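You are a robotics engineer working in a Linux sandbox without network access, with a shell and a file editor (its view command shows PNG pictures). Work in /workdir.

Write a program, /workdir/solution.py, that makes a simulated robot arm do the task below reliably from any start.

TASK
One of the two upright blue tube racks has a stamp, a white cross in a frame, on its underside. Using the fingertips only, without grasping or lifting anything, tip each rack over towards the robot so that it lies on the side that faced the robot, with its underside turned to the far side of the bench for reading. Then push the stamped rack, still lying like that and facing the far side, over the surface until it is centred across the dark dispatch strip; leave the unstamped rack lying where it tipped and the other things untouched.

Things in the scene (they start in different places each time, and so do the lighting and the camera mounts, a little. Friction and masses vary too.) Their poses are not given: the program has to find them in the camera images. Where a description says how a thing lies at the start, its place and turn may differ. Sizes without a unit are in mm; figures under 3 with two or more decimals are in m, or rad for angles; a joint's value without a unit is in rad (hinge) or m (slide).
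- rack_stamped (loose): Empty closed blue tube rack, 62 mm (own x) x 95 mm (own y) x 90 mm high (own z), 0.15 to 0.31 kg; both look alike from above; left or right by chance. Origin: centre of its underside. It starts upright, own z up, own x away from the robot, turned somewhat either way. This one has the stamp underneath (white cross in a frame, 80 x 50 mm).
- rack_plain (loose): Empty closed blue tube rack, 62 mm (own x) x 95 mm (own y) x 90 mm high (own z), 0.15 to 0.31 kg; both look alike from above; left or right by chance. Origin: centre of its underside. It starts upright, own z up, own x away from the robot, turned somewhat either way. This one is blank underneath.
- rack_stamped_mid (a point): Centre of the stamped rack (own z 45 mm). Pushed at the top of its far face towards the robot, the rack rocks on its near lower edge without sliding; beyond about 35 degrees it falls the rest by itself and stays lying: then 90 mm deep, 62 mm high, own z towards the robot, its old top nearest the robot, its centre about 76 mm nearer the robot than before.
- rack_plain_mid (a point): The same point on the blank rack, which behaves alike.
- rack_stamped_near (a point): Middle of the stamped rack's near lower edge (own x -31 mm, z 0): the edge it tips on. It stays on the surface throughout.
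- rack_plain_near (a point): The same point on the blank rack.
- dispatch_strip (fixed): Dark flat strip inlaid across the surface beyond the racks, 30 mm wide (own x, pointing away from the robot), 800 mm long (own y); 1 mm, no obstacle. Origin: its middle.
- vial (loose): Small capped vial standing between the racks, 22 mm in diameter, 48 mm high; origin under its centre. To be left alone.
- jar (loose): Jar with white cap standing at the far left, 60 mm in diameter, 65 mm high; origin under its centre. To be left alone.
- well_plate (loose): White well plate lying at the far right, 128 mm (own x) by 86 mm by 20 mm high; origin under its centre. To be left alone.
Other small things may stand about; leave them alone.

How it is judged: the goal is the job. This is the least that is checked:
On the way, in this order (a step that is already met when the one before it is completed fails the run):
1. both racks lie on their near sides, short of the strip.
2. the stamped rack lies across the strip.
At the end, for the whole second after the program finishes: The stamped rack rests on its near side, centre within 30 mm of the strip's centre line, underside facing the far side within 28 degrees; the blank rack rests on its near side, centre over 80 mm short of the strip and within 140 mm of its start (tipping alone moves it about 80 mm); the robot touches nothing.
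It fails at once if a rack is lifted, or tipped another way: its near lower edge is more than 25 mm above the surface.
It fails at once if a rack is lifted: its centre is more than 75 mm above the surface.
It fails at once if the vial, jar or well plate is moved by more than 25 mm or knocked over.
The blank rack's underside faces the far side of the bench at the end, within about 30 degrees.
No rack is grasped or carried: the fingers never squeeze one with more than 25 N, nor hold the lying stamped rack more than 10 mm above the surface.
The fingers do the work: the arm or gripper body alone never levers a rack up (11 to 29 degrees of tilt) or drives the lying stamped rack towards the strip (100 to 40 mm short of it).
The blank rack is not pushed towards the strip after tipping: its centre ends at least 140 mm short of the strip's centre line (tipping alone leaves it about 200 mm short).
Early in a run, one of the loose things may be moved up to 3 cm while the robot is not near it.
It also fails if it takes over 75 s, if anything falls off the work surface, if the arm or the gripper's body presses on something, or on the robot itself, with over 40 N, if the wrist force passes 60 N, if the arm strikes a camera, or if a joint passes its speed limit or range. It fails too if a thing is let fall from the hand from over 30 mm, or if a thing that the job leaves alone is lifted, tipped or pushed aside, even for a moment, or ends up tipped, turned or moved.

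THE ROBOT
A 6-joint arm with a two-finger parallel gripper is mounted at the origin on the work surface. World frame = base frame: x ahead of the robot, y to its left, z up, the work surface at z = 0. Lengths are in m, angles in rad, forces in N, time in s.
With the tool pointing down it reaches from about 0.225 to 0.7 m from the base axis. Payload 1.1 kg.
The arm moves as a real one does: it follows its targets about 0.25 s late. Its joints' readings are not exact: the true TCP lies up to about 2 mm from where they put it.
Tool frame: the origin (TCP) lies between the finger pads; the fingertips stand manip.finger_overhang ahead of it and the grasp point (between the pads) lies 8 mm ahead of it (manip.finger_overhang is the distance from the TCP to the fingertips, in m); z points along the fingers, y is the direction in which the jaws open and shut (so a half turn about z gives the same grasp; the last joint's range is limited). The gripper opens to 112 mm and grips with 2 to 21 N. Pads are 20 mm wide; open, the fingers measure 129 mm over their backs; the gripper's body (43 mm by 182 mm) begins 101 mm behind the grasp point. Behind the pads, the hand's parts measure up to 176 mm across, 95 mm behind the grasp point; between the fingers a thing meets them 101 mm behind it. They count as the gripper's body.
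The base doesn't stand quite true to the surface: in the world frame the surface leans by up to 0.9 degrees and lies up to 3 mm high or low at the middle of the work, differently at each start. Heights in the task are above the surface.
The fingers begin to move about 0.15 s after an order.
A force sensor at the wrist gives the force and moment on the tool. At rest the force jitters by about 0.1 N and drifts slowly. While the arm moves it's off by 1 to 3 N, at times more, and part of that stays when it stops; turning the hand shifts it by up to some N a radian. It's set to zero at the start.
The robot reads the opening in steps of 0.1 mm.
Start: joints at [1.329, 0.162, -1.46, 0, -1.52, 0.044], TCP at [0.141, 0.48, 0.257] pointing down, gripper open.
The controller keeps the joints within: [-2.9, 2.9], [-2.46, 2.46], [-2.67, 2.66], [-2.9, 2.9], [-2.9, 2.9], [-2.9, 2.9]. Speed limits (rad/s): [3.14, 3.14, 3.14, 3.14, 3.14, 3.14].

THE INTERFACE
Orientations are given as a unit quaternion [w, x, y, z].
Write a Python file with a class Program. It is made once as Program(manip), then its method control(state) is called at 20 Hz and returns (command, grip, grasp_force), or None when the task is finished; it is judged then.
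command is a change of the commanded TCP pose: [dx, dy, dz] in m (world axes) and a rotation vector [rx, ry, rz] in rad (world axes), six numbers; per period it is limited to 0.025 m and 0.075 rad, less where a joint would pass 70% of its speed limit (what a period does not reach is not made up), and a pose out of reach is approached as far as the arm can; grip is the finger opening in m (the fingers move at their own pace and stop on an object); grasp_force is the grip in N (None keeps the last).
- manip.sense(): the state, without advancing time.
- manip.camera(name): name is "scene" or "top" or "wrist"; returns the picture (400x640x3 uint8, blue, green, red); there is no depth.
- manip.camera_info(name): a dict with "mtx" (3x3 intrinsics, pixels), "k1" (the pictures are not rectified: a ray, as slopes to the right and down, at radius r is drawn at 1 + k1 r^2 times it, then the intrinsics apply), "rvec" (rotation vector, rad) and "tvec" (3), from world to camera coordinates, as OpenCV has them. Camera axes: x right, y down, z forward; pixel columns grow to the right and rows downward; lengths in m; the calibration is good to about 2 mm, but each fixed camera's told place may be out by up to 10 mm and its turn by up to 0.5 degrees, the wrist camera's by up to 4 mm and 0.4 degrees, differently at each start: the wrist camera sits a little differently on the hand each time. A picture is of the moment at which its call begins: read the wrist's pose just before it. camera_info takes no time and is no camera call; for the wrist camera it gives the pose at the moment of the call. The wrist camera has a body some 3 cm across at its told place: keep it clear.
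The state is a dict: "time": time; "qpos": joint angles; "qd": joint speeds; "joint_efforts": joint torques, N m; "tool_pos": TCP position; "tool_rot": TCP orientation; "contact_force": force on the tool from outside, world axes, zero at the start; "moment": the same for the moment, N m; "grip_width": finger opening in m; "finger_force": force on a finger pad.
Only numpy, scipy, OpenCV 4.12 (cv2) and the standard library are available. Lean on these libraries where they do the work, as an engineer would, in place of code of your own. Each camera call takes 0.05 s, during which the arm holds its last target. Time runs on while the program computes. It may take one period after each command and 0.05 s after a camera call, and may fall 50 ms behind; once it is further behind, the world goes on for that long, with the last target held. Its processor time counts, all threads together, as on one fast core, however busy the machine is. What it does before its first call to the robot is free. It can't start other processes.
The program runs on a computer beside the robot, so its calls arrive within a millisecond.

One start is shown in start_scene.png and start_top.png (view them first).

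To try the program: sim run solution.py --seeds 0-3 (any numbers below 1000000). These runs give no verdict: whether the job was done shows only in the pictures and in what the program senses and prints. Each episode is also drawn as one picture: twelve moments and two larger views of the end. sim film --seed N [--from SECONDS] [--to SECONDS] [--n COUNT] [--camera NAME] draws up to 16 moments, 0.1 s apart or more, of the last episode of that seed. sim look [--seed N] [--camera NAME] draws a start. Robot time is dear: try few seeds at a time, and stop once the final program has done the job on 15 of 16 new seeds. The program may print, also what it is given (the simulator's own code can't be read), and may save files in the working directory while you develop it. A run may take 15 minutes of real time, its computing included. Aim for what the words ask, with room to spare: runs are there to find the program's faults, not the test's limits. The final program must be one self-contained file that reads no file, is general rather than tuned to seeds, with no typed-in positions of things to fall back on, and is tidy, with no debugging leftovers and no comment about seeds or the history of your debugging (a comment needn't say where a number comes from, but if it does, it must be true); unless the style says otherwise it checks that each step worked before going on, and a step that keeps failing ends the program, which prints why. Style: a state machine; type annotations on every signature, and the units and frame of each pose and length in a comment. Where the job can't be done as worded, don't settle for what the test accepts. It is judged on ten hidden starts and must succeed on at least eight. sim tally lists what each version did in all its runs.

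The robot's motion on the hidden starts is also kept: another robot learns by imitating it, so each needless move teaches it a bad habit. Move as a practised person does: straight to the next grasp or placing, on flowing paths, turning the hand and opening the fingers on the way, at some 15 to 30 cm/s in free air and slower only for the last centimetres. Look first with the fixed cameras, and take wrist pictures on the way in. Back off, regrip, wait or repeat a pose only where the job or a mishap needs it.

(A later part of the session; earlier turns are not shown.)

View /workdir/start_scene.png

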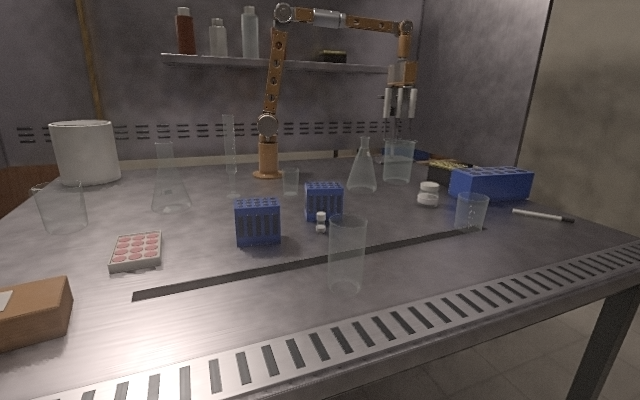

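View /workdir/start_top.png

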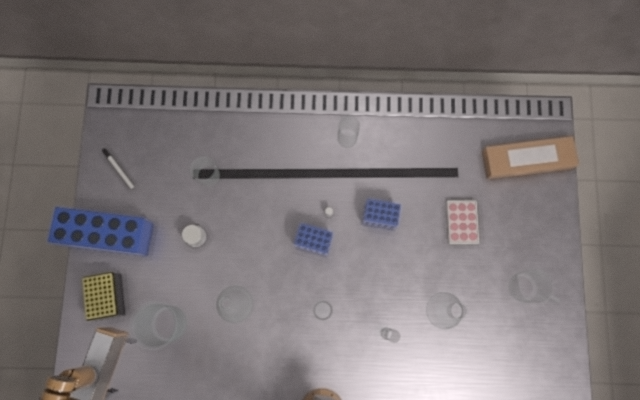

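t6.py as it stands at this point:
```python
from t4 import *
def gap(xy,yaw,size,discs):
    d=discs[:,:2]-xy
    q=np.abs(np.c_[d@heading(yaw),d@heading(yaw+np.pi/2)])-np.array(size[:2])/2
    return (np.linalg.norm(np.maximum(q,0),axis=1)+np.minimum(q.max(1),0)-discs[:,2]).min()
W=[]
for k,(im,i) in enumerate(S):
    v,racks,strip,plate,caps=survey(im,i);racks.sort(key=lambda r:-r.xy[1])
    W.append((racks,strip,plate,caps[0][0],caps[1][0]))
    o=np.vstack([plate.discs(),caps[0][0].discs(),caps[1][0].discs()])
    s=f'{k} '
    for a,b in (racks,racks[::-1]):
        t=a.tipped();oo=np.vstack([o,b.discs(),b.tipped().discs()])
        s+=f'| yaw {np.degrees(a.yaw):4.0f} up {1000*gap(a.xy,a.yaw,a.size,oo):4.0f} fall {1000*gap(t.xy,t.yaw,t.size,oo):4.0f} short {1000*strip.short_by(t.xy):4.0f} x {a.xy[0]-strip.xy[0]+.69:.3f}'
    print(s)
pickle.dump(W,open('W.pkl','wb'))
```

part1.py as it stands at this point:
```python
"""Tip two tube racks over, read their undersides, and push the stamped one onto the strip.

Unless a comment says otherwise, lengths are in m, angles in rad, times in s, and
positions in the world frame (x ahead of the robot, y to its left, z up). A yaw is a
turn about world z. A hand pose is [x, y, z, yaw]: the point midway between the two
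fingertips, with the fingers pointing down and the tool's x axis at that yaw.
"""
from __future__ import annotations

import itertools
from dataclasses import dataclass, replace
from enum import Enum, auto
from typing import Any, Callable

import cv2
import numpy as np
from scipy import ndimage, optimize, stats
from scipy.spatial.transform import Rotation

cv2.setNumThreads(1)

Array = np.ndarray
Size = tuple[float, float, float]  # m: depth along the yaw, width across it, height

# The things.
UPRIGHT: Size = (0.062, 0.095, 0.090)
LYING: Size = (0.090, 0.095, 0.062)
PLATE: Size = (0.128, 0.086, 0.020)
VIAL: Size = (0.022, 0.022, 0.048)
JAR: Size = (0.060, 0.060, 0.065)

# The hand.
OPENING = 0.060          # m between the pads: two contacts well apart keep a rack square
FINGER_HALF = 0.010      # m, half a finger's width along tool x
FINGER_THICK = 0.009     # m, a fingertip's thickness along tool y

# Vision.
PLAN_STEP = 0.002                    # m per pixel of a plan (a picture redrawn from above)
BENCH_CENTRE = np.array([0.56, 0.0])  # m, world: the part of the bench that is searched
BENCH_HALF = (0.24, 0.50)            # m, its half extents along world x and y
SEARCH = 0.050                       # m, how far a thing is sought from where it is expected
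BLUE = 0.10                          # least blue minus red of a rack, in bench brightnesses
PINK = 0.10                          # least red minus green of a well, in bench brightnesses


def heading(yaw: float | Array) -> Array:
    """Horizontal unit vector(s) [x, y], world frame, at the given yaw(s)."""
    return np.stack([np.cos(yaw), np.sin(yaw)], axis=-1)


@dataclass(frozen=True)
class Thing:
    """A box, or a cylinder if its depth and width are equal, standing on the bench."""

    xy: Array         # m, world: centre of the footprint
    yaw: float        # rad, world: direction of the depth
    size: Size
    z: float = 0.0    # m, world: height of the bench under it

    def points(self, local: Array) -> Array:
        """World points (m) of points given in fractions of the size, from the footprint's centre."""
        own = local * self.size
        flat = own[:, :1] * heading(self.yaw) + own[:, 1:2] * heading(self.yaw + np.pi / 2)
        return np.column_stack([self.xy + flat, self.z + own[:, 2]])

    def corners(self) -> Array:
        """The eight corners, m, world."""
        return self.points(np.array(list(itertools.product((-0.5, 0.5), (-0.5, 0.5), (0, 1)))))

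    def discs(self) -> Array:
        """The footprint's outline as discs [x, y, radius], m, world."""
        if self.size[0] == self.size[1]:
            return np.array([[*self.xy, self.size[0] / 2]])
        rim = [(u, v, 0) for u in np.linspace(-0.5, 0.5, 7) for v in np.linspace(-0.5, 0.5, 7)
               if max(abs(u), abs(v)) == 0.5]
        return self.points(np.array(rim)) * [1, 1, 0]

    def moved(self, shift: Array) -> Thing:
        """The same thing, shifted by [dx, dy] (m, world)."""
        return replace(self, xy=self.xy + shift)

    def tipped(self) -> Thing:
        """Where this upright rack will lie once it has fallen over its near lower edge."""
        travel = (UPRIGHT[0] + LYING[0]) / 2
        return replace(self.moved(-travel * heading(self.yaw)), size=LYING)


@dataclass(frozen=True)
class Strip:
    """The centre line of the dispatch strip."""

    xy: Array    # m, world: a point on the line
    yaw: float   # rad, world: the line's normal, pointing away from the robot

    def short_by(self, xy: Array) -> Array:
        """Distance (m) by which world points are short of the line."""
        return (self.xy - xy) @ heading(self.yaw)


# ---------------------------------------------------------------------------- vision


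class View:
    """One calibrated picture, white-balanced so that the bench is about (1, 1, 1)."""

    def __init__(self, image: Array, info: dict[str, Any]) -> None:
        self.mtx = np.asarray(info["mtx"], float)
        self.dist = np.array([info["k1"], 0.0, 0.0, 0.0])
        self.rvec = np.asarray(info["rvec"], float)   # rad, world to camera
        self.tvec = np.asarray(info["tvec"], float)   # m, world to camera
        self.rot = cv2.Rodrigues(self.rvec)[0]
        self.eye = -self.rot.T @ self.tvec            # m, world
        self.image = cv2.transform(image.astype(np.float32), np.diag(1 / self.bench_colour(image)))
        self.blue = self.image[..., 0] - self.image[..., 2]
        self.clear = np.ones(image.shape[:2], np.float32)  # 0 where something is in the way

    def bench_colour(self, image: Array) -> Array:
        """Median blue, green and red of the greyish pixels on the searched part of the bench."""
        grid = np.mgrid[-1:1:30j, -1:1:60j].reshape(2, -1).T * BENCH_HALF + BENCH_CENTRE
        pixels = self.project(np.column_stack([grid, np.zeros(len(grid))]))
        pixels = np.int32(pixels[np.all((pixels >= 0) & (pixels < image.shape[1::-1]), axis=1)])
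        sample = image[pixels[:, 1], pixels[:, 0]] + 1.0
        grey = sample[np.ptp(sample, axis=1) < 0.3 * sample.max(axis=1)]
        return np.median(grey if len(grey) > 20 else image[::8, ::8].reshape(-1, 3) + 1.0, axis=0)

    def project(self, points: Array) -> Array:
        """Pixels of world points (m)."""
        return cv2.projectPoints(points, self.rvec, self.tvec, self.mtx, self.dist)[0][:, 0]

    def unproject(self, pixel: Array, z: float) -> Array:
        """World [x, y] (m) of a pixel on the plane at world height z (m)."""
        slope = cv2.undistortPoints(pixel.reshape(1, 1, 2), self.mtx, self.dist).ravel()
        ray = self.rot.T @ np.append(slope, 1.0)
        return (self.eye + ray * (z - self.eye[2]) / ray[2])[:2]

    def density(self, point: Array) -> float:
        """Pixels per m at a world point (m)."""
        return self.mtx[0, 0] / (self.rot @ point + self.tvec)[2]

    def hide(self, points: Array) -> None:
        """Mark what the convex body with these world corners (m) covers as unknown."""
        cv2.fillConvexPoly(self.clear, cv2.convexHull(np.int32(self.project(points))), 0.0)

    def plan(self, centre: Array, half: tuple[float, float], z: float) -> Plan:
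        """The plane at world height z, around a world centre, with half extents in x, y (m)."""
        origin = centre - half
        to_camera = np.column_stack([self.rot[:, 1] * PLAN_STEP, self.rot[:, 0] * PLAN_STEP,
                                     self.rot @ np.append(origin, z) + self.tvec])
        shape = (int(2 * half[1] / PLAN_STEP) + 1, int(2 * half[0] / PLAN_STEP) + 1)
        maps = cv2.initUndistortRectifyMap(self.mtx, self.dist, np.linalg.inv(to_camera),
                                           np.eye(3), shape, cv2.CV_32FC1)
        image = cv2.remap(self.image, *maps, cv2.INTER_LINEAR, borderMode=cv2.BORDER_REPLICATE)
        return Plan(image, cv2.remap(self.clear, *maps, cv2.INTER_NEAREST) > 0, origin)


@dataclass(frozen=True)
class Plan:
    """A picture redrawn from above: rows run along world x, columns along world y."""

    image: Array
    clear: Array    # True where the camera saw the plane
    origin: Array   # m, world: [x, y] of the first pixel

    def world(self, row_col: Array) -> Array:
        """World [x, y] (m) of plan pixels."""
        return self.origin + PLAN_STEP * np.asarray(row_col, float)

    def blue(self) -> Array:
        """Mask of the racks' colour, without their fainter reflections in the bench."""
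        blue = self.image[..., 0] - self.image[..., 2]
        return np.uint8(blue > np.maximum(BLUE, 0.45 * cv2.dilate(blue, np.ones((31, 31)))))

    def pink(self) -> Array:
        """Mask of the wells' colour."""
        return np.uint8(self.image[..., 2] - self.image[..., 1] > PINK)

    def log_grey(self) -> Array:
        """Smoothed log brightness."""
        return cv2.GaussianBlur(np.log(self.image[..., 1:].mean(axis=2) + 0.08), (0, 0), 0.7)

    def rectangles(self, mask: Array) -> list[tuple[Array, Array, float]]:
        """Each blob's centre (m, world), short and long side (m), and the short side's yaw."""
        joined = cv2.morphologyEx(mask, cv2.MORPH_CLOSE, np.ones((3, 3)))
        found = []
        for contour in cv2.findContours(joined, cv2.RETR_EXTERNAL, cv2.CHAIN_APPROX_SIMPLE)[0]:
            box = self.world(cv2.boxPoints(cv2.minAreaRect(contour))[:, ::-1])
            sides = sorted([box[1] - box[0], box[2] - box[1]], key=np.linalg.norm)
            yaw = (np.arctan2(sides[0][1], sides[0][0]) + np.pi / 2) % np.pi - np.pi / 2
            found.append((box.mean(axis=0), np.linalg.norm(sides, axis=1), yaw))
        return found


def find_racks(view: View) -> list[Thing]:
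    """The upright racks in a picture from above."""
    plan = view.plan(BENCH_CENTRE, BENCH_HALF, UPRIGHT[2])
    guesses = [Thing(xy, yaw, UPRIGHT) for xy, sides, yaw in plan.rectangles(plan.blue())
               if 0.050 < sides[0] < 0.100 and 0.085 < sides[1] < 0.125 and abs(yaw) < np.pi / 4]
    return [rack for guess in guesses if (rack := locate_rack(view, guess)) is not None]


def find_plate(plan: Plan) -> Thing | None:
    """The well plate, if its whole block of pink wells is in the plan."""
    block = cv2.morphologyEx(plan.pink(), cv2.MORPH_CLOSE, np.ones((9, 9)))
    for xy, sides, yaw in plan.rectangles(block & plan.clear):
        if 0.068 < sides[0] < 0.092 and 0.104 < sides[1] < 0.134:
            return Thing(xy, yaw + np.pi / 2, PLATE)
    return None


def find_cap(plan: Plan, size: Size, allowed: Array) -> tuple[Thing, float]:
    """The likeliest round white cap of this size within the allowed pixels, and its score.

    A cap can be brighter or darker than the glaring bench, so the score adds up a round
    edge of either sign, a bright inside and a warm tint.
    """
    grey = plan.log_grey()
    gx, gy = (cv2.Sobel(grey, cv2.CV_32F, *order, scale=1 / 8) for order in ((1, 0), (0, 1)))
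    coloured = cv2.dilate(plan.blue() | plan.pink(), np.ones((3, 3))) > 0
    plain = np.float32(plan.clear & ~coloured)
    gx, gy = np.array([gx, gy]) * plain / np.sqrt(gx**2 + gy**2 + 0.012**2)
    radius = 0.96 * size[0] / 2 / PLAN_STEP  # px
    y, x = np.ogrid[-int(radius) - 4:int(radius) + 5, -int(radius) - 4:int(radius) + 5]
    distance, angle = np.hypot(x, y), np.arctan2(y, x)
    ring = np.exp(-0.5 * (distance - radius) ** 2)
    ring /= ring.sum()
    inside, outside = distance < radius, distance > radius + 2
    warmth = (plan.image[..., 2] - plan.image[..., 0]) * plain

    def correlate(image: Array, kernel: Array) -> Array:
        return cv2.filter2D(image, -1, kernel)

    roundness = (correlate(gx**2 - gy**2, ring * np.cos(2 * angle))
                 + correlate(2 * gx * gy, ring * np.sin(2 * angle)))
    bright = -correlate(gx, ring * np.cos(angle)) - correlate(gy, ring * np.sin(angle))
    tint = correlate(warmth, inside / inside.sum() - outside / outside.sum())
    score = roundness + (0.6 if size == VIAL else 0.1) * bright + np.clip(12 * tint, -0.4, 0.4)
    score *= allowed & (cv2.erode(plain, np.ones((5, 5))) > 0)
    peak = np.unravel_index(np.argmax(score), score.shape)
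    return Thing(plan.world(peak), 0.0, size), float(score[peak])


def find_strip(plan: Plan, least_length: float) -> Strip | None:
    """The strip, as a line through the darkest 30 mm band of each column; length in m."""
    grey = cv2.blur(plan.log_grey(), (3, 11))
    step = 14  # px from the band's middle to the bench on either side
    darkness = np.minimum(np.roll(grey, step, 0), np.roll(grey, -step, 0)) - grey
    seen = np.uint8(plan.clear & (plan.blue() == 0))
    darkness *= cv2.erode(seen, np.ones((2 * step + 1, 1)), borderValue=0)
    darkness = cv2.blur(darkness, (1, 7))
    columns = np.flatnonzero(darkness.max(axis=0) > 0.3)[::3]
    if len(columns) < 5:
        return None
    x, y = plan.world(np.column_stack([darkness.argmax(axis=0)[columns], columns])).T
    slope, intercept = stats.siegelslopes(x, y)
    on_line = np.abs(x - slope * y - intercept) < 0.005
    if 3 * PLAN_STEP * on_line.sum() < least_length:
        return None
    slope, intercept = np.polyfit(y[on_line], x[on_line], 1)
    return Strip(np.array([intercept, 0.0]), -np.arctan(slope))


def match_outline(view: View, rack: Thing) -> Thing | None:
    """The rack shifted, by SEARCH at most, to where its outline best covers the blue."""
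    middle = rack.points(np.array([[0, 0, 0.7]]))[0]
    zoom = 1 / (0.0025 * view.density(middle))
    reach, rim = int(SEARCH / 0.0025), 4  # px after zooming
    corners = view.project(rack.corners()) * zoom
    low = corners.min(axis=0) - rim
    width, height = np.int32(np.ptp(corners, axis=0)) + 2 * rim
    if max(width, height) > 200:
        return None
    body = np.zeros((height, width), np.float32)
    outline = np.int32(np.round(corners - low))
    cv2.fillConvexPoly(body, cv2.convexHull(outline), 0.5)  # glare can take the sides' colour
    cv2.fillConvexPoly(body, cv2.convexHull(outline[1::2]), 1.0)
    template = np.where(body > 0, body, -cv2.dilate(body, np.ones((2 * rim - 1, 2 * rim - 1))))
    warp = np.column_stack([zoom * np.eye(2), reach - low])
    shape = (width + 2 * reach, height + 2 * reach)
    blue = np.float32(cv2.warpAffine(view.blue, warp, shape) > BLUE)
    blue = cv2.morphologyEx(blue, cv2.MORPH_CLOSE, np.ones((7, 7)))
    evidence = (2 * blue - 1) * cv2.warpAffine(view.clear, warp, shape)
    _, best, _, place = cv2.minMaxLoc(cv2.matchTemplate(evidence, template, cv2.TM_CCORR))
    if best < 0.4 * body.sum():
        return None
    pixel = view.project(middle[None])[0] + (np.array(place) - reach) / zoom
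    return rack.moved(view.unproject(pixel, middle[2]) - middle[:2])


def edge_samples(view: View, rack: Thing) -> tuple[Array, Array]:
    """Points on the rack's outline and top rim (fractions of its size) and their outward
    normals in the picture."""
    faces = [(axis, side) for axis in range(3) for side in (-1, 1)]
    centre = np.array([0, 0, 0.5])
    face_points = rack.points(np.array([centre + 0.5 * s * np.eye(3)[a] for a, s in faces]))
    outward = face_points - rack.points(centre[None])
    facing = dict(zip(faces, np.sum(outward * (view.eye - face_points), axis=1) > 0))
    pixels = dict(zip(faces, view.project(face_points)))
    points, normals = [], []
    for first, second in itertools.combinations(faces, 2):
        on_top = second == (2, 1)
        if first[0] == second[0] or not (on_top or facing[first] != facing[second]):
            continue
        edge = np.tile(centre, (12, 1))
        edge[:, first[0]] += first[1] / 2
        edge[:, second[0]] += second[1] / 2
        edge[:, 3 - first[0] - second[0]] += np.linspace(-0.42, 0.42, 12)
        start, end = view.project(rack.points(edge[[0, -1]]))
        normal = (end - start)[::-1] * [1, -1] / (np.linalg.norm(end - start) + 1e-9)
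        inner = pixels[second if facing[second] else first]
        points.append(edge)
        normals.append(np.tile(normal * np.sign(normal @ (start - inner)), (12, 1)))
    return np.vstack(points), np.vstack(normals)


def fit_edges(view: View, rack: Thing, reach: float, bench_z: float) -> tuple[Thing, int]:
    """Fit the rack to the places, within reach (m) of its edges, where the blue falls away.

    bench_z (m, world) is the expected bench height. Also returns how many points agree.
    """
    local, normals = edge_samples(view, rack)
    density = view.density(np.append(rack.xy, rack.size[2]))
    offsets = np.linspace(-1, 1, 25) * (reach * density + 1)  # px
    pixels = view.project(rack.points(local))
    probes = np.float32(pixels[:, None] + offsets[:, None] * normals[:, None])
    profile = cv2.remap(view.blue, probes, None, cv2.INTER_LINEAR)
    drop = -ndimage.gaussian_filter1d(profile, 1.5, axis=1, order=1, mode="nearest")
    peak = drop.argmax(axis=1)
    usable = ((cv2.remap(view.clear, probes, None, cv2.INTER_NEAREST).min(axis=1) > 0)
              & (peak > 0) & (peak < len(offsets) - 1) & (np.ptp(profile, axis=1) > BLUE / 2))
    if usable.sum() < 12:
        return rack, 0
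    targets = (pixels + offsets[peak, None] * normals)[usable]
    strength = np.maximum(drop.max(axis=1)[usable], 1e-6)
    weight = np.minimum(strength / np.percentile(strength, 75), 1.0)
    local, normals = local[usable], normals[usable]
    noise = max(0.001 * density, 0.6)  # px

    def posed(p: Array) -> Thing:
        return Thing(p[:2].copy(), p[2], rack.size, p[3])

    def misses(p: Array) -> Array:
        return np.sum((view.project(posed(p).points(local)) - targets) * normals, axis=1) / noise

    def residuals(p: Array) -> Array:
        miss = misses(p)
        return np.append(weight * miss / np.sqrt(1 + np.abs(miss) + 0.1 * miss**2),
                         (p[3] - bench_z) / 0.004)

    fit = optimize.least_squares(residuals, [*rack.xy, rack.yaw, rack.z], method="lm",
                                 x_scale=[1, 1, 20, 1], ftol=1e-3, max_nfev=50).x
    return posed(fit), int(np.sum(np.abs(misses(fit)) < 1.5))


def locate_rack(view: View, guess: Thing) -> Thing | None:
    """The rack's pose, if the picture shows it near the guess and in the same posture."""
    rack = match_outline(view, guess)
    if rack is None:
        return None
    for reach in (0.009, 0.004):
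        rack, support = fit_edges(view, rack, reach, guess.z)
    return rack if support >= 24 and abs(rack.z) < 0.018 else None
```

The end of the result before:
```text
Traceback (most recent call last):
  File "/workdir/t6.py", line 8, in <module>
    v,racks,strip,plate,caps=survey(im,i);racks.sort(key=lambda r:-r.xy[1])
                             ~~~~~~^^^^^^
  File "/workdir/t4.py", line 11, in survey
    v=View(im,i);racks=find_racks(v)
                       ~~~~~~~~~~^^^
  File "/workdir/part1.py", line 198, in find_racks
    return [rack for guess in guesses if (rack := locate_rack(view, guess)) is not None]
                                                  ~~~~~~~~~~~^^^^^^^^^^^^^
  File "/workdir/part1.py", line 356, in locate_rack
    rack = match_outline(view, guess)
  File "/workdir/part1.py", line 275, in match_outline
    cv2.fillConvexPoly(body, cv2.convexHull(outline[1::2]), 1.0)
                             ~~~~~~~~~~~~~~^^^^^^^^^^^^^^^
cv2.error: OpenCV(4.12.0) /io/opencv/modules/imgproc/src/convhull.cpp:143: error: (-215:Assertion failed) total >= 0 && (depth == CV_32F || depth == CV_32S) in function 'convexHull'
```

```bash
cd /workdir; sed -i 's/convexHull(outline\[1::2\])/convexHull(outline[1::2].copy())/' part1.py; OMP_NUM_THREADS=1 python3 t6.py
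```

```text
0 | yaw  -16 up   29 fall   43 short  195 x 0.566| yaw   -0 up   67 fall   63 short  166 x 0.605
1 | yaw   11 up   53 fall   89 short  292 x 0.482| yaw   16 up  130 fall  130 short  199 x 0.559
2 | yaw    0 up   33 fall   15 short  135 x 0.621| yaw    2 up   32 fall   36 short  255 x 0.512
3 | yaw  -15 up  112 fall  108 short  241 x 0.516| yaw  -22 up   28 fall   74 short  296 x 0.472
4 | yaw   -6 up   41 fall   41 short  208 x 0.563| yaw   11 up   45 fall   89 short  291 x 0.471
5 | yaw  -20 up   38 fall   55 short  203 x 0.560| yaw  -16 up   28 fall   31 short  177 x 0.581
6 | yaw    3 up   44 fall   30 short  253 x 0.517| yaw    4 up  119 fall   95 short  188 x 0.572
7 | yaw   10 up   45 fall   70 short  252 x 0.503| yaw  -20 up   91 fall   70 short  210 x 0.559
8 | yaw   -4 up  117 fall  152 short  286 x 0.487| yaw   -3 up   54 fall   57 short  197 x 0.562
9 | yaw   16 up  102 fall   59 short  170 x 0.592| yaw    3 up   87 fall   87 short  227 x 0.540
10 | yaw   -7 up   31 fall   93 short  266 x 0.505| yaw   -6 up  125 fall  126 short  171 x 0.581
11 | yaw  -24 up   55 fall   41 short  148 x 0.608| yaw    4 up   33 fall   70 short  284 x 0.482
12 | yaw  -10 up   50 fall  100 short  290 x 0.478| yaw   -6 up   48 fall   48 short  158 x 0.607
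13 | yaw  -13 up   98 fall   37 short  199 x 0.560| yaw  -18 up   51 fall   61 short  227 x 0.538
14 | yaw   -0 up   36 fall   36 short  256 x 0.514| yaw   -3 up  104 fall   79 short  177 x 0.583
15 | yaw  -14 up   71 fall   47 short  256 x 0.513| yaw  -18 up  109 fall  132 short  261 x 0.498
16 | yaw   31 up   31 fall   68 short  267 x 0.479| yaw    7 up   50 fall   50 short  139 x 0.632
17 | yaw    8 up   29 fall   29 short  230 x 0.537| yaw    8 up   85 fall   85 short  289 x 0.475
18 | yaw  -16 up   59 fall  119 short  316 x 0.446| yaw  -19 up  103 fall   56 short  138 x 0.625
19 | yaw    4 up   64 fall   70 short  309 x 0.458| yaw  -19 up   91 fall  129 short  313 x 0.448
20 | yaw   19 up   89 fall   86 short  158 x 0.598| yaw  -10 up  134 fall  137 short  277 x 0.493
21 | yaw   -2 up  108 fall  101 short  204 x 0.564| yaw  -18 up   87 fall   58 short  155 x 0.606
22 | yaw   16 up   66 fall   66 short  242 x 0.520| yaw   -8 up  143 fall  137 short  198 x 0.569
23 | yaw  -16 up   52 fall   33 short  177 x 0.587| yaw   -8 up   42 fall   38 short  237 x 0.526
24 | yaw  -12 up   82 fall   82 short  239 x 0.537| yaw    1 up  118 fall  115 short  145 x 0.607
25 | yaw   10 up  110 fall  147 short  292 x 0.466| yaw  -10 up   58 fall   47 short  168 x 0.607
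26 | yaw   16 up  108 fall   96 short  248 x 0.518| yaw   -2 up   41 fall   40 short  245 x 0.520
27 | yaw    1 up   78 fall   87 short  256 x 0.509| yaw   10 up   62 fall  -19 short  136 x 0.629
28 | yaw  -13 up   72 fall   50 short  200 x 0.574| yaw   24 up   72 fall  134 short  257 x 0.497
29 | yaw    3 up   68 fall   73 short  254 x 0.503| yaw    6 up   92 fall  117 short  342 x 0.435
30 | yaw    2 up   34 fall   60 short  279 x 0.482| yaw  -17 up  116 fall  104 short  225 x 0.543
31 | yaw  -15 up   38 fall   46 short  229 x 0.539| yaw   13 up   38 fall   -0 short  271 x 0.491
32 | yaw    7 up  101 fall   63 short  158 x 0.603| yaw   12 up   30 fall   92 short  294 x 0.471
33 | yaw  -13 up   46 fall   88 short  294 x 0.470| yaw    2 up   45 fall   39 short  160 x 0.608
34 | yaw    0 up   73 fall   88 short  168 x 0.595| yaw    0 up  118 fall  140 short  200 x 0.570
35 | yaw    6 up   28 fall   90 short  240 x 0.527| yaw   12 up   75 fall   67 short  149 x 0.608
36 | yaw   -0 up   46 fall   41 short  238 x 0.538| yaw    7 up   55 fall   45 short  165 x 0.590
37 | yaw    1 up   44 fall   -3 short  168 x 0.598| yaw    8 up   61 fall   62 short  255 x 0.510
38 | yaw   -1 up   35 fall   74 short  289 x 0.478| yaw   -2 up  108 fall  108 short  222 x 0.539
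39 | yaw   -4 up   54 fall   78 short  269 x 0.495| yaw   -6 up  126 fall  109 short  169 x 0.599
40 | yaw  -11 up   32 fall   39 short  210 x 0.556| yaw  -13 up   54 fall   44 short  187 x 0.576
41 | yaw    4 up   68 fall   64 short  196 x 0.562| yaw    7 up   55 fall   64 short  243 x 0.526
42 | yaw    2 up   70 fall   58 short  219 x 0.550| yaw  -14 up   92 fall  102 short  311 x 0.449
43 | yaw    2 up   66 fall   66 short  234 x 0.536| yaw  -10 up   88 fall   78 short  196 x 0.566
44 | yaw    9 up   31 fall   81 short  276 x 0.486| yaw  -13 up  115 fall   81 short  240 x 0.534
45 | yaw    7 up   56 fall   13 short  187 x 0.576| yaw    7 up   45 fall   45 short  231 x 0.538
46 | yaw   13 up   75 fall   74 short  203 x 0.565| yaw  -10 up   83 fall   81 short  147 x 0.613
47 | yaw  -11 up   32 fall   53 short  309 x 0.455| yaw   10 up   37 fall   18 short  196 x 0.573
```

```bash
cd /workdir; cat > part2.py <<'E'


def stamp_score(view: View, rack: Thing) -> float:
    """How strongly the lying rack's underside shows a white cross in a frame."""
    return 0.0


# -------------------------------------------------------------------------- planning

STANDOFF = 0.012       # m between fingers and rack when the hand comes down
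SLIDE_HEIGHT = 0.020   # m of the fingertips above the bench: low enough not to tip a rack
TIP_HEIGHT = 0.076     # m of the fingertips above the bench: near the top of the far face
TIP_ANGLE = 0.80       # rad of tilt up to which the fingers follow the rack
CURVATURE = 1 / 0.15   # 1/m, the tightest bend on which a pushed rack stays on both fingers
SHOVES = 0.015 * np.array([0, 1, -1, 2, -2, 3, -3, 4, -4, 5, -5, 6, -6])  # m, to the rack's left
TOUCH_SPEED = 0.05     # m/s
TIP_SPEED = 0.10       # m/s
SLIDE_SPEED = 0.11     # m/s


class Failure(Exception):
    """The job cannot go on; the message says why."""


class Kind(Enum):
    """What a stroke of the fingertips does to a rack."""

    TIP = auto()     # tips it over, after drawing it a little nearer if it must
    SHOVE = auto()   # slides it sideways, clear of a neighbour
    PUSH = auto()    # slides it onto the strip


@dataclass(frozen=True)
class Stroke:
    """One unbroken piece of fingertip work."""

    kind: Kind
    path: Array      # rows of hand pose (m, rad, world) and speed limit (m/s)
    opening: float   # m between the pads
    away: Array      # world unit [x, y] along which the fingers leave
    outcome: Thing   # where the rack should be afterwards


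def gaps(poses: Array, size: tuple[float, ...], discs: Array) -> Array:
    """Least gap (m) between the discs and a rectangle at each [x, y, yaw] (m, rad, world)."""
    dx, dy = discs[:, 0] - poses[..., :1], discs[:, 1] - poses[..., 1:2]
    cos, sin = np.cos(poses[..., 2:3]), np.sin(poses[..., 2:3])
    along = np.abs(dx * cos + dy * sin) - size[0] / 2
    across = np.abs(dy * cos - dx * sin) - size[1] / 2
    outside = np.hypot(np.maximum(along, 0), np.maximum(across, 0))
    return (outside + np.minimum(np.maximum(along, across), 0) - discs[:, 2]).min(axis=-1)


def shortfall(value: Array | float, wanted: Array | float, unit: float) -> Array:
    """Cost of a value below the wanted one: 1, the price of an extra stroke, at one unit."""
    return (np.maximum(wanted - value, 0) / unit) ** 2


def advance(poses: Array, distance: Array | float, turn: float = 0.0) -> Array:
    """Poses [x, y, yaw] (m, rad, world) moved by a distance (m) at an angle (rad) to their yaw."""
    step = np.asarray(distance)[..., None] * heading(poses[..., 2] + turn)
    return poses + np.concatenate([step, np.zeros_like(step[..., :1])], axis=-1)


def pose_of(thing: Thing) -> Array:
    """[x, y, yaw] (m, rad, world) of a thing."""
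    return np.append(thing.xy, thing.yaw)


def placed(thing: Thing, pose: Array) -> Thing:
    """The thing put at [x, y, yaw] (m, rad, world)."""
    return replace(thing, xy=pose[:2], yaw=float(pose[2]))


def face(rack: Thing, turn: float) -> tuple[float, float]:
    """For a push at an angle (rad) to the rack's yaw: how far behind the rack's centre the
    hand is when it touches, and the opening that suits that face (both m)."""
    depth, width = rack.size[1::-1] if abs(np.sin(turn)) > 0.5 else rack.size[:2]
    return depth / 2 + FINGER_HALF, width - 0.035


def landing_gap(rack: Thing, pose: Array, turn: float, discs: Array) -> float:
    """Room (m) around the fingers as they come down to push the rack at pose along turn."""
    behind, opening = face(rack, turn)
    hand = advance(pose, -behind - STANDOFF, turn) + [0, 0, turn]
    return float(gaps(hand, (2 * FINGER_HALF, opening + 3 * FINGER_THICK), discs))


def slide_path(rack: Thing, track: Array, turn: float) -> Array:
    """Stroke rows that take the rack along a track of [x, y, yaw] (m, rad, world), pushing
    at an angle (rad) to its yaw."""
    hand = advance(track, -face(rack, turn)[0], turn)
    hand = np.vstack([advance(hand[0], -STANDOFF, turn), hand])
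    wrist_turn = 0.0 if turn == np.pi else turn
    speed = np.where(np.arange(len(hand)) < 2, TOUCH_SPEED, SLIDE_SPEED)
    height = np.full(len(hand), rack.z + SLIDE_HEIGHT)
    return np.column_stack([hand[:, :2], height, hand[:, 2] + wrist_turn, speed])


def tip_path(rack: Thing, standoff: float) -> Array:
    """Stroke rows that follow a point of the far face on its arc about the near lower edge,
    starting standoff (m) clear of the face."""
    tilt = np.linspace(0, TIP_ANGLE, 16)
    along = UPRIGHT[0] * np.cos(tilt) - TIP_HEIGHT * np.sin(tilt) - UPRIGHT[0] / 2 + FINGER_HALF
    height = UPRIGHT[0] * np.sin(tilt) + TIP_HEIGHT * np.cos(tilt)
    along, height = np.append(along[0] + standoff, along), np.append(height[0], height)
    speed = np.where(np.arange(len(along)) < 2, TOUCH_SPEED, TIP_SPEED)
    return np.column_stack([rack.xy + along[:, None] * heading(rack.yaw), rack.z + height,
                            np.full(len(along), rack.yaw), speed])


def with_shove(rack: Thing, discs: Array, keep: Kind | None,
               follow_up: Callable[[Thing], tuple[float, float, Stroke]]) -> Stroke:
    """The next stroke of the cheapest plan: follow_up's, or a sideways shove ahead of it.

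    follow_up gives a stroke's cost, least gap (m) and the stroke for a rack at some place.
    A kind of stroke that the hand is already heading for (keep) is slightly preferred.
    """
    best_cost, best_gap, best = follow_up(rack)
    pose = pose_of(rack)
    for shift in SHOVES[1:]:
        cost = {Kind.SHOVE: 0.6, None: 1.0}.get(keep, 1.4) + 10 * abs(shift)
        if cost >= best_cost:
            break
        turn = np.copysign(np.pi / 2, shift)
        track = advance(pose, np.linspace(0, abs(shift), 7), turn)
        gap = min(gaps(track[1:], rack.size, discs).min(), landing_gap(rack, pose, turn, discs))
        cost += shortfall(gap, 0.012, 0.006)
        if cost >= best_cost:
            continue
        outcome = placed(rack, track[-1])
        later_cost, later_gap, _ = follow_up(outcome)
        if cost + later_cost < best_cost:
            best_cost, best_gap = cost + later_cost, min(gap, later_gap)
            best = Stroke(Kind.SHOVE, slide_path(rack, track, turn), face(rack, turn)[1],
                          -heading(rack.yaw + turn), outcome)
    if best_gap < 0:
        raise Failure("there is no way to move the rack without touching a neighbour")
    return best


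def plan_tip(rack: Thing, discs: Array, strip: Strip, stays: bool, keep: Kind | None) -> Stroke:
    """Tip the rack so that it falls clear of the discs. One that may have to stay where it
    falls must also land well short of the strip and face the far side."""

    def tip(start: Thing) -> tuple[float, float, Stroke]:
        draws, bends = np.array([(0.0, 0.0), *itertools.product(
            np.arange(0.015, 0.056, 0.005), CURVATURE * np.linspace(-1, 1, 5))]).T
        run = draws[:, None] * np.linspace(0, 1, 7)
        tracks = advance(pose_of(start) + (run * bends[:, None] / 2)[..., None] * [0, 0, 1], -run)
        tracks[..., 2] = start.yaw + run * bends[:, None]
        lying = advance(tracks[:, -1], -(UPRIGHT[0] + LYING[0]) / 2)
        gap = np.minimum(gaps(lying, LYING, discs), gaps(tracks, UPRIGHT, discs).min(axis=1))
        gap[1:] = np.minimum(gap[1:], landing_gap(start, pose_of(start), np.pi, discs))
        cost = shortfall(gap, 0.014, 0.006) + 0.8 * (draws > 0) + 8 * draws + 0.02 * np.abs(bends)
        if stays:
            cost += (shortfall(strip.short_by(lying[:, :2]), 0.156, 0.007)
                     + shortfall(-np.abs(lying[:, 2]), -0.33, 0.10)
                     + shortfall(-np.linalg.norm(lying[:, :2] - rack.xy, axis=1), -0.120, 0.007))
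        choice = int(np.argmin(cost))
        drawn = placed(start, tracks[choice, -1])
        path = tip_path(drawn, STANDOFF)
        if choice > 0:
            draw, path = slide_path(start, tracks[choice], np.pi), tip_path(drawn, STANDOFF / 2)
            eased = np.concatenate([path[0, :2], draw[-1, 2:] + [0.006, 0, 0]])
            rising = path[0] + [0, 0, -0.015, 0, SLIDE_SPEED - TOUCH_SPEED]
            path = np.vstack([draw, eased, rising, path])
        return cost[choice], gap[choice], Stroke(Kind.TIP, path, face(start, np.pi)[1],
                                                 -heading(drawn.yaw), drawn.tipped())

    return with_shove(rack, discs, keep, tip)


def plan_push(rack: Thing, discs: Array, strip: Strip, keep: Kind | None) -> Stroke:
    """Steer the lying rack past the discs until it is centred on the strip and square to it."""

    def push(start: Thing) -> tuple[float, float, Stroke]:
        aims, run_in = np.array(list(itertools.product(
            strip.yaw + np.linspace(-0.48, 0.48, 13), (0.03, 0.07, 0.13)))).T
        poses = [np.tile(pose_of(start), (len(aims), 1))]
        for _ in range(int(1.2 * strip.short_by(start.xy) / 0.012) + 2):
            left = strip.short_by(poses[-1][:, :2])
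            step = np.clip(left, 0, 0.012)
            wanted = np.where(left > run_in, aims, strip.yaw) - poses[-1][:, 2]
            half_turn = np.clip(wanted, -CURVATURE * step, CURVATURE * step)[:, None] * [0, 0, 0.5]
            poses.append(advance(poses[-1] + half_turn, step) + half_turn)
        tracks = np.stack(poses, axis=1)
        gap = gaps(tracks, LYING, discs)
        landing = landing_gap(start, pose_of(start), 0.0, discs)
        margin = np.minimum(0.020, gap[0, 0] + 0.001 * np.arange(gap.shape[1]))
        cost = (shortfall(gap, margin, 0.007).max(axis=1) + shortfall(landing, 0.012, 0.006)
                + ((tracks[:, -1, 2] - strip.yaw) / 0.25) ** 2
                + 0.3 * np.abs(np.diff(tracks[..., 2])).sum(axis=1)
                + 2 * np.abs(tracks[:, -1, 1] - start.xy[1]))
        choice = int(np.argmin(cost))
        track = tracks[choice]
        return cost[choice], min(gap[choice, 1:].min(), landing), Stroke(
            Kind.PUSH, slide_path(start, track, 0.0), face(start, 0.0)[1],
            -heading(track[-1, 2]), placed(start, track[-1]))

    return with_shove(rack, discs, keep, push)


# ---------------------------------------------------------------------------- motion

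START_TCP = np.array([0.141, 0.480, 0.257])  # m, world: the controller's first target
PERIOD = 0.05         # s between commands
FREE_SPEED = 0.25     # m/s
DOWN_SPEED = 0.15     # m/s while coming down beside a rack
ACCELERATION = 0.6    # m/s^2, along the path and across it
TURN_RATE = 0.75      # rad/s
HEADROOM = 0.050      # m of the fingertips above the tallest thing while travelling
BEND = 0.035          # m, by how much the corners of a flight are cut
SPACING = 0.002       # m between the rows of a route


def lengths(path: Array) -> Array:
    """Distance (m) along a path of world points up to each of its rows."""
    return np.append(0, np.cumsum(np.linalg.norm(np.diff(path[:, :3], axis=0), axis=1)))


def rows_at(path: Array, along: Array, where: Array | float) -> Array:
    """A path's rows interpolated at distances (m) along it."""
    return np.stack([np.interp(where, along, column) for column in path.T], axis=-1)


def rounded(path: Array, cuts: list[float]) -> Array:
    """A path with each inner corner replaced by a parabola that starts cuts[i] (m) before it."""
    rows, t = [path[:1]], np.linspace(0, 1, 11)[:, None]
    for before, corner, after, cut in zip(path, path[1:], path[2:], cuts):
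        ends = [corner + (end - corner) * min(0.5, cut / (np.linalg.norm((end - corner)[:3]) + 1e-9))
                for end in (before, after)]
        rows.append((1 - t) ** 2 * ends[0] + 2 * t * (1 - t) * corner + t**2 * ends[1])
    return np.vstack([*rows, path[-1:]])


def ease(fraction: Array) -> Array:
    """A smooth step from 0 to 1."""
    fraction = np.clip(fraction, 0, 1)
    return fraction**2 * (3 - 2 * fraction)


def leave(start: Array, away: Array, cruise: float) -> list[Array]:
    """World corners (m) from a hand pose, off along away, up to world height cruise (m)."""
    corners = [start[:3]]
    if np.any(away):
        corners.append(start[:3] + STANDOFF * np.append(away, 0.8))
    if corners[-1][2] < cruise - 0.005:
        corners.append(np.append(corners[-1][:2], cruise))
    return corners


def flight(start: Array, away: Array, cruise: float, stroke: Stroke | None) -> tuple[Array, int]:
    """Rows from a hand pose up to world height cruise (m), over to the stroke and through it.

    Also returns the gate: the last row at which the fingertips are still above everything.
    """
    corners = leave(start, away, cruise)
    if stroke is not None:
        above = np.append(stroke.path[0, :2], cruise)
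        gap, surplus = above - corners[-1], corners[-1][2] - cruise
        if surplus > HEADROOM and np.linalg.norm(gap[:2]) > 2 * surplus:
            # Stay high over the glassware near the base, and only then glide down.
            corners.append(above - np.append(gap[:2] * surplus / np.linalg.norm(gap[:2]), -surplus))
        corners.append(above)
    rows = np.column_stack([corners, np.tile([start[3], FREE_SPEED], (len(corners), 1))])
    cuts = [BEND] * len(rows)
    if stroke is not None:
        low = stroke.path[0] + [0, 0, 0.015, 0, DOWN_SPEED - TOUCH_SPEED]
        low[2] = max(low[2], stroke.path[0, 2] + 0.012)
        rows = np.vstack([rows, stroke.path])
        rows[len(corners) - 1, 4] = FREE_SPEED
        cuts = cuts[:len(corners) - 1] + [0.008] * len(stroke.path)
    rows = rounded(rows, cuts)
    along = lengths(rows)
    where = np.linspace(0, along[-1], int(along[-1] / SPACING) + 2)
    if stroke is None:
        return rows_at(rows, along, where), len(where) - 1
    gate_at = along[11 * (len(corners) - 1)]
    rows, gate = rows_at(rows, along, where), int(np.searchsorted(where, gate_at))
    risen = where[np.argmax(rows[:, 2] > cruise - HEADROOM + 0.005)]
    turning = ease((where - risen) / (0.85 * (gate_at - risen) + 1e-6))
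    landed = int(np.searchsorted(where, along[11 * len(corners) - 10]))
    rows[:landed, 3] = start[3] + (stroke.path[0, 3] - start[3]) * turning[:landed]
    rows[gate:landed, 4] = DOWN_SPEED
    rows[landed:, 3] = np.where(where[landed:] < along[11 * len(corners)], stroke.path[0, 3],
                                rows[landed:, 3])
    return rows, gate


class Hand:
    """Follows a route with bounded speed and acceleration, and turns that into commands."""

    def __init__(self, state: dict[str, Any], overhang: float) -> None:
        tool_x = Rotation.from_quat(state["tool_rot"], scalar_first=True).apply([1, 0, 0])
        # Hand pose (m, rad, world) last commanded.
        self.pose = np.append(START_TCP - [0, 0, overhang], np.arctan2(tool_x[1], tool_x[0]))
        self.speed = 0.0            # m/s
        self.clock = state["time"]  # s
        self.cleared = False        # whether the hand may pass the gate
        self.follow(np.tile(np.append(self.pose, 0.0), (2, 1)), 1, 0.0)

    def follow(self, rows: Array, gate: int, end_speed: float) -> None:
        """Start on these rows of hand pose and speed limit, to end at end_speed (m/s)."""
        self.rows, self.along, self.done = rows, lengths(rows), 0.0
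        self.gate = self.along[gate]  # m along the route
        step = np.gradient(self.along) + 1e-9
        tangent = np.gradient(rows[:, :3], axis=0) / step[:, None]
        curvature = np.linalg.norm(np.gradient(tangent, axis=0), axis=1) / step
        limit = np.minimum.reduce([rows[:, 4], np.sqrt(ACCELERATION / (curvature + 1e-6)),
                                   TURN_RATE * step / (np.abs(np.gradient(rows[:, 3])) + 1e-9)])
        limit[-1] = end_speed
        energy = limit**2 + 2 * ACCELERATION * self.along
        self.limit = np.sqrt(np.maximum(
            np.minimum.accumulate(energy[::-1])[::-1] - 2 * ACCELERATION * self.along, 0))

    def merge(self, rows: Array, gate: int, end_speed: float) -> None:
        """Change over to a corrected version of the route, easing onto it by the gate."""
        first = int(np.argmin(np.linalg.norm(rows[:gate, :3] - self.pose[:3], axis=1)))
        first = max(min(first, gate - 3), 0)
        rows, gate = rows[first:].copy(), gate - first
        fade = 1 - ease(np.arange(len(rows)) / gate)
        rows[:, :4] += fade[:, None] * (self.pose - rows[0, :4])
        self.follow(rows, gate, end_speed)

    def to_gate(self) -> float:
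        """Distance (m) left to the gate; negative beyond it."""
        return self.gate - self.done

    def finished(self) -> bool:
        """Whether the whole route has been commanded."""
        return self.done >= self.along[-1]

    def command(self, now: float) -> Array:
        """The change of TCP pose (m, rad, world) for this period."""
        elapsed, self.clock = np.clip(now - self.clock, PERIOD, 2 * PERIOD), now
        end = self.along[-1] if self.cleared else max(self.gate, self.done)
        for tick in np.full(10, elapsed / 10):
            allowed = np.interp(self.done, self.along, self.limit)
            if not self.cleared:
                allowed = min(allowed, np.sqrt(2 * ACCELERATION * (end - self.done)))
            self.speed = min(self.speed + ACCELERATION * tick, max(allowed, 0.01))
            self.done = min(self.done + self.speed * tick, end)
        change = rows_at(self.rows[:, :4], self.along, self.done) - self.pose
        change /= max(1.0, np.linalg.norm(change[:3]) / 0.025, abs(change[3]) / 0.075)
        self.pose = self.pose + change
        return np.array([*change[:3], 0.0, 0.0, change[3]])


# --------------------------------------------------------------------- state machine

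LOOK_INTERVAL = 0.35   # s between wrist pictures on the way in
SETTLE = 0.60          # s from the last command of a stroke until the rack is at rest
MAX_FORCE = 15.0       # N on the fingertips beyond which a stroke is broken off
MAX_TRIES = 4          # of any one step
TIME_LIMIT = 70.0      # s
CENTRED = 0.012        # m from the strip's centre line that counts as centred
SQUARE = 0.35          # rad from the strip's normal that counts as facing the far side
STAMP = 0.5


class State(Enum):
    """The steps of the job. APPROACH, STROKE and CHECK come round once for every stroke."""

    SURVEY = auto()     # find everything with the top camera
    APPROACH = auto()   # fly to the next stroke, correcting it with wrist pictures
    STROKE = auto()     # come down and do it
    CHECK = auto()      # see what it did, while already moving on
    VERIFY = auto()     # with the hand clear, see that the stamped rack is on the strip
    DONE = auto()


class Program:
    """Tips both racks, reads them, and pushes the stamped one onto the strip."""

    def __init__(self, manip: Any) -> None:
        self.manip = manip
        self.state = State.SURVEY
        self.sensed: dict[str, Any] = manip.sense()
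        self.hand = Hand(self.sensed, manip.finger_overhang)
        self.things: dict[str, Thing] = {}     # best knowledge of every loose thing
        self.surveyed: dict[str, Thing] = {}   # the same, as the top camera first saw them
        self.offsets: dict[str, Array] = {}    # m, world: wrist sighting minus survey
        self.surveyed_strip = Strip(np.zeros(2), 0.0)
        self.stamps: dict[str, float] = {}     # stamp score of each rack that has been read
        self.tries: Counter[str] = Counter()
        self.target = ""                       # the rack that the next stroke is for
        self.stroke: Stroke | None = None
        self.opening = OPENING                 # m between the pads
        self.start = self.hand.pose            # hand pose (m, rad, world) where the flight began
        self.away = np.zeros(2)                # world direction in which it began
        self.worked: tuple[str, Thing] | None = None  # the last stroke's rack, as it was before
        self.next_look = 0.0                   # s
        self.rest_force = np.zeros(3)          # N, world: the sensor's reading in free air

    def control(self, state: dict[str, Any]) -> tuple[Array, float, float] | None:
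        """One period: run the current step, then move the hand along its route."""
        self.sensed = state
        steps = {State.SURVEY: self.survey, State.APPROACH: self.approach,
                 State.STROKE: self.work, State.CHECK: self.check, State.VERIFY: self.verify}
        try:
            if state["time"] > TIME_LIMIT:
                raise Failure("out of time")
            self.state = steps[self.state]()
        except Failure as failure:
            print(f"Stopped in {self.state.name}: {failure}.")
            return None
        if self.state is State.DONE:
            return None
        return self.hand.command(self.manip.sense()["time"]), self.opening, 5.0

    # The steps.

    def survey(self) -> State:
        """Find the racks, the strip and the neighbours from above."""
        self.attempt("finding both racks and the strip from above")
        view = self.view("top")
        racks = sorted(find_racks(view), key=lambda rack: -rack.xy[1])
        strip = find_strip(view.plan(BENCH_CENTRE, BENCH_HALF, 0.0), 0.3)
        if len(racks) != 2 or strip is None:
            return State.SURVEY
        self.surveyed_strip = strip
        self.things = {name: replace(rack, z=0.0) for name, rack in zip(RACKS, racks)}
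        self.things.update(find_neighbours(view, strip))
        self.surveyed = dict(self.things)
        return self.set_off()

    def approach(self) -> State:
        """Correct the stroke on the way; the gate opens once the wrist has seen the rack."""
        if self.hand.to_gate() < 0:
            self.rest_force = self.sensed["contact_force"]
            self.attempt(f"the {self.stroke.kind.name.lower()} of the {self.target}")
            return State.STROKE
        late = self.hand.cleared and self.hand.to_gate() < 0.02
        waiting = not self.hand.cleared and self.hand.to_gate() < 1e-4
        if late or self.sensed["time"] < self.next_look:
            return State.APPROACH
        if waiting:
            self.attempt(f"finding the {self.target} with the wrist camera")
        if waiting or in_frame(self.manip.camera_info("wrist"), self.things[self.target]):
            if self.look(self.target):
                self.hand.cleared = True
                self.replan()
        return State.APPROACH

    def work(self) -> State:
        """Watch the force during the stroke, and set off for the next as soon as it ends."""
        blocked = np.linalg.norm(self.sensed["contact_force"] - self.rest_force) > MAX_FORCE
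        if not (blocked or self.hand.finished()):
            return State.STROKE
        self.worked = self.target, self.things[self.target]
        self.things[self.target] = self.stroke.outcome
        self.away = self.stroke.away
        self.next_look = self.sensed["time"] + SETTLE
        if self.stroke.kind is Kind.PUSH:
            self.withdraw()
            return State.VERIFY
        self.set_off()
        return State.CHECK if self.stroke_was_tip else State.APPROACH
E
```

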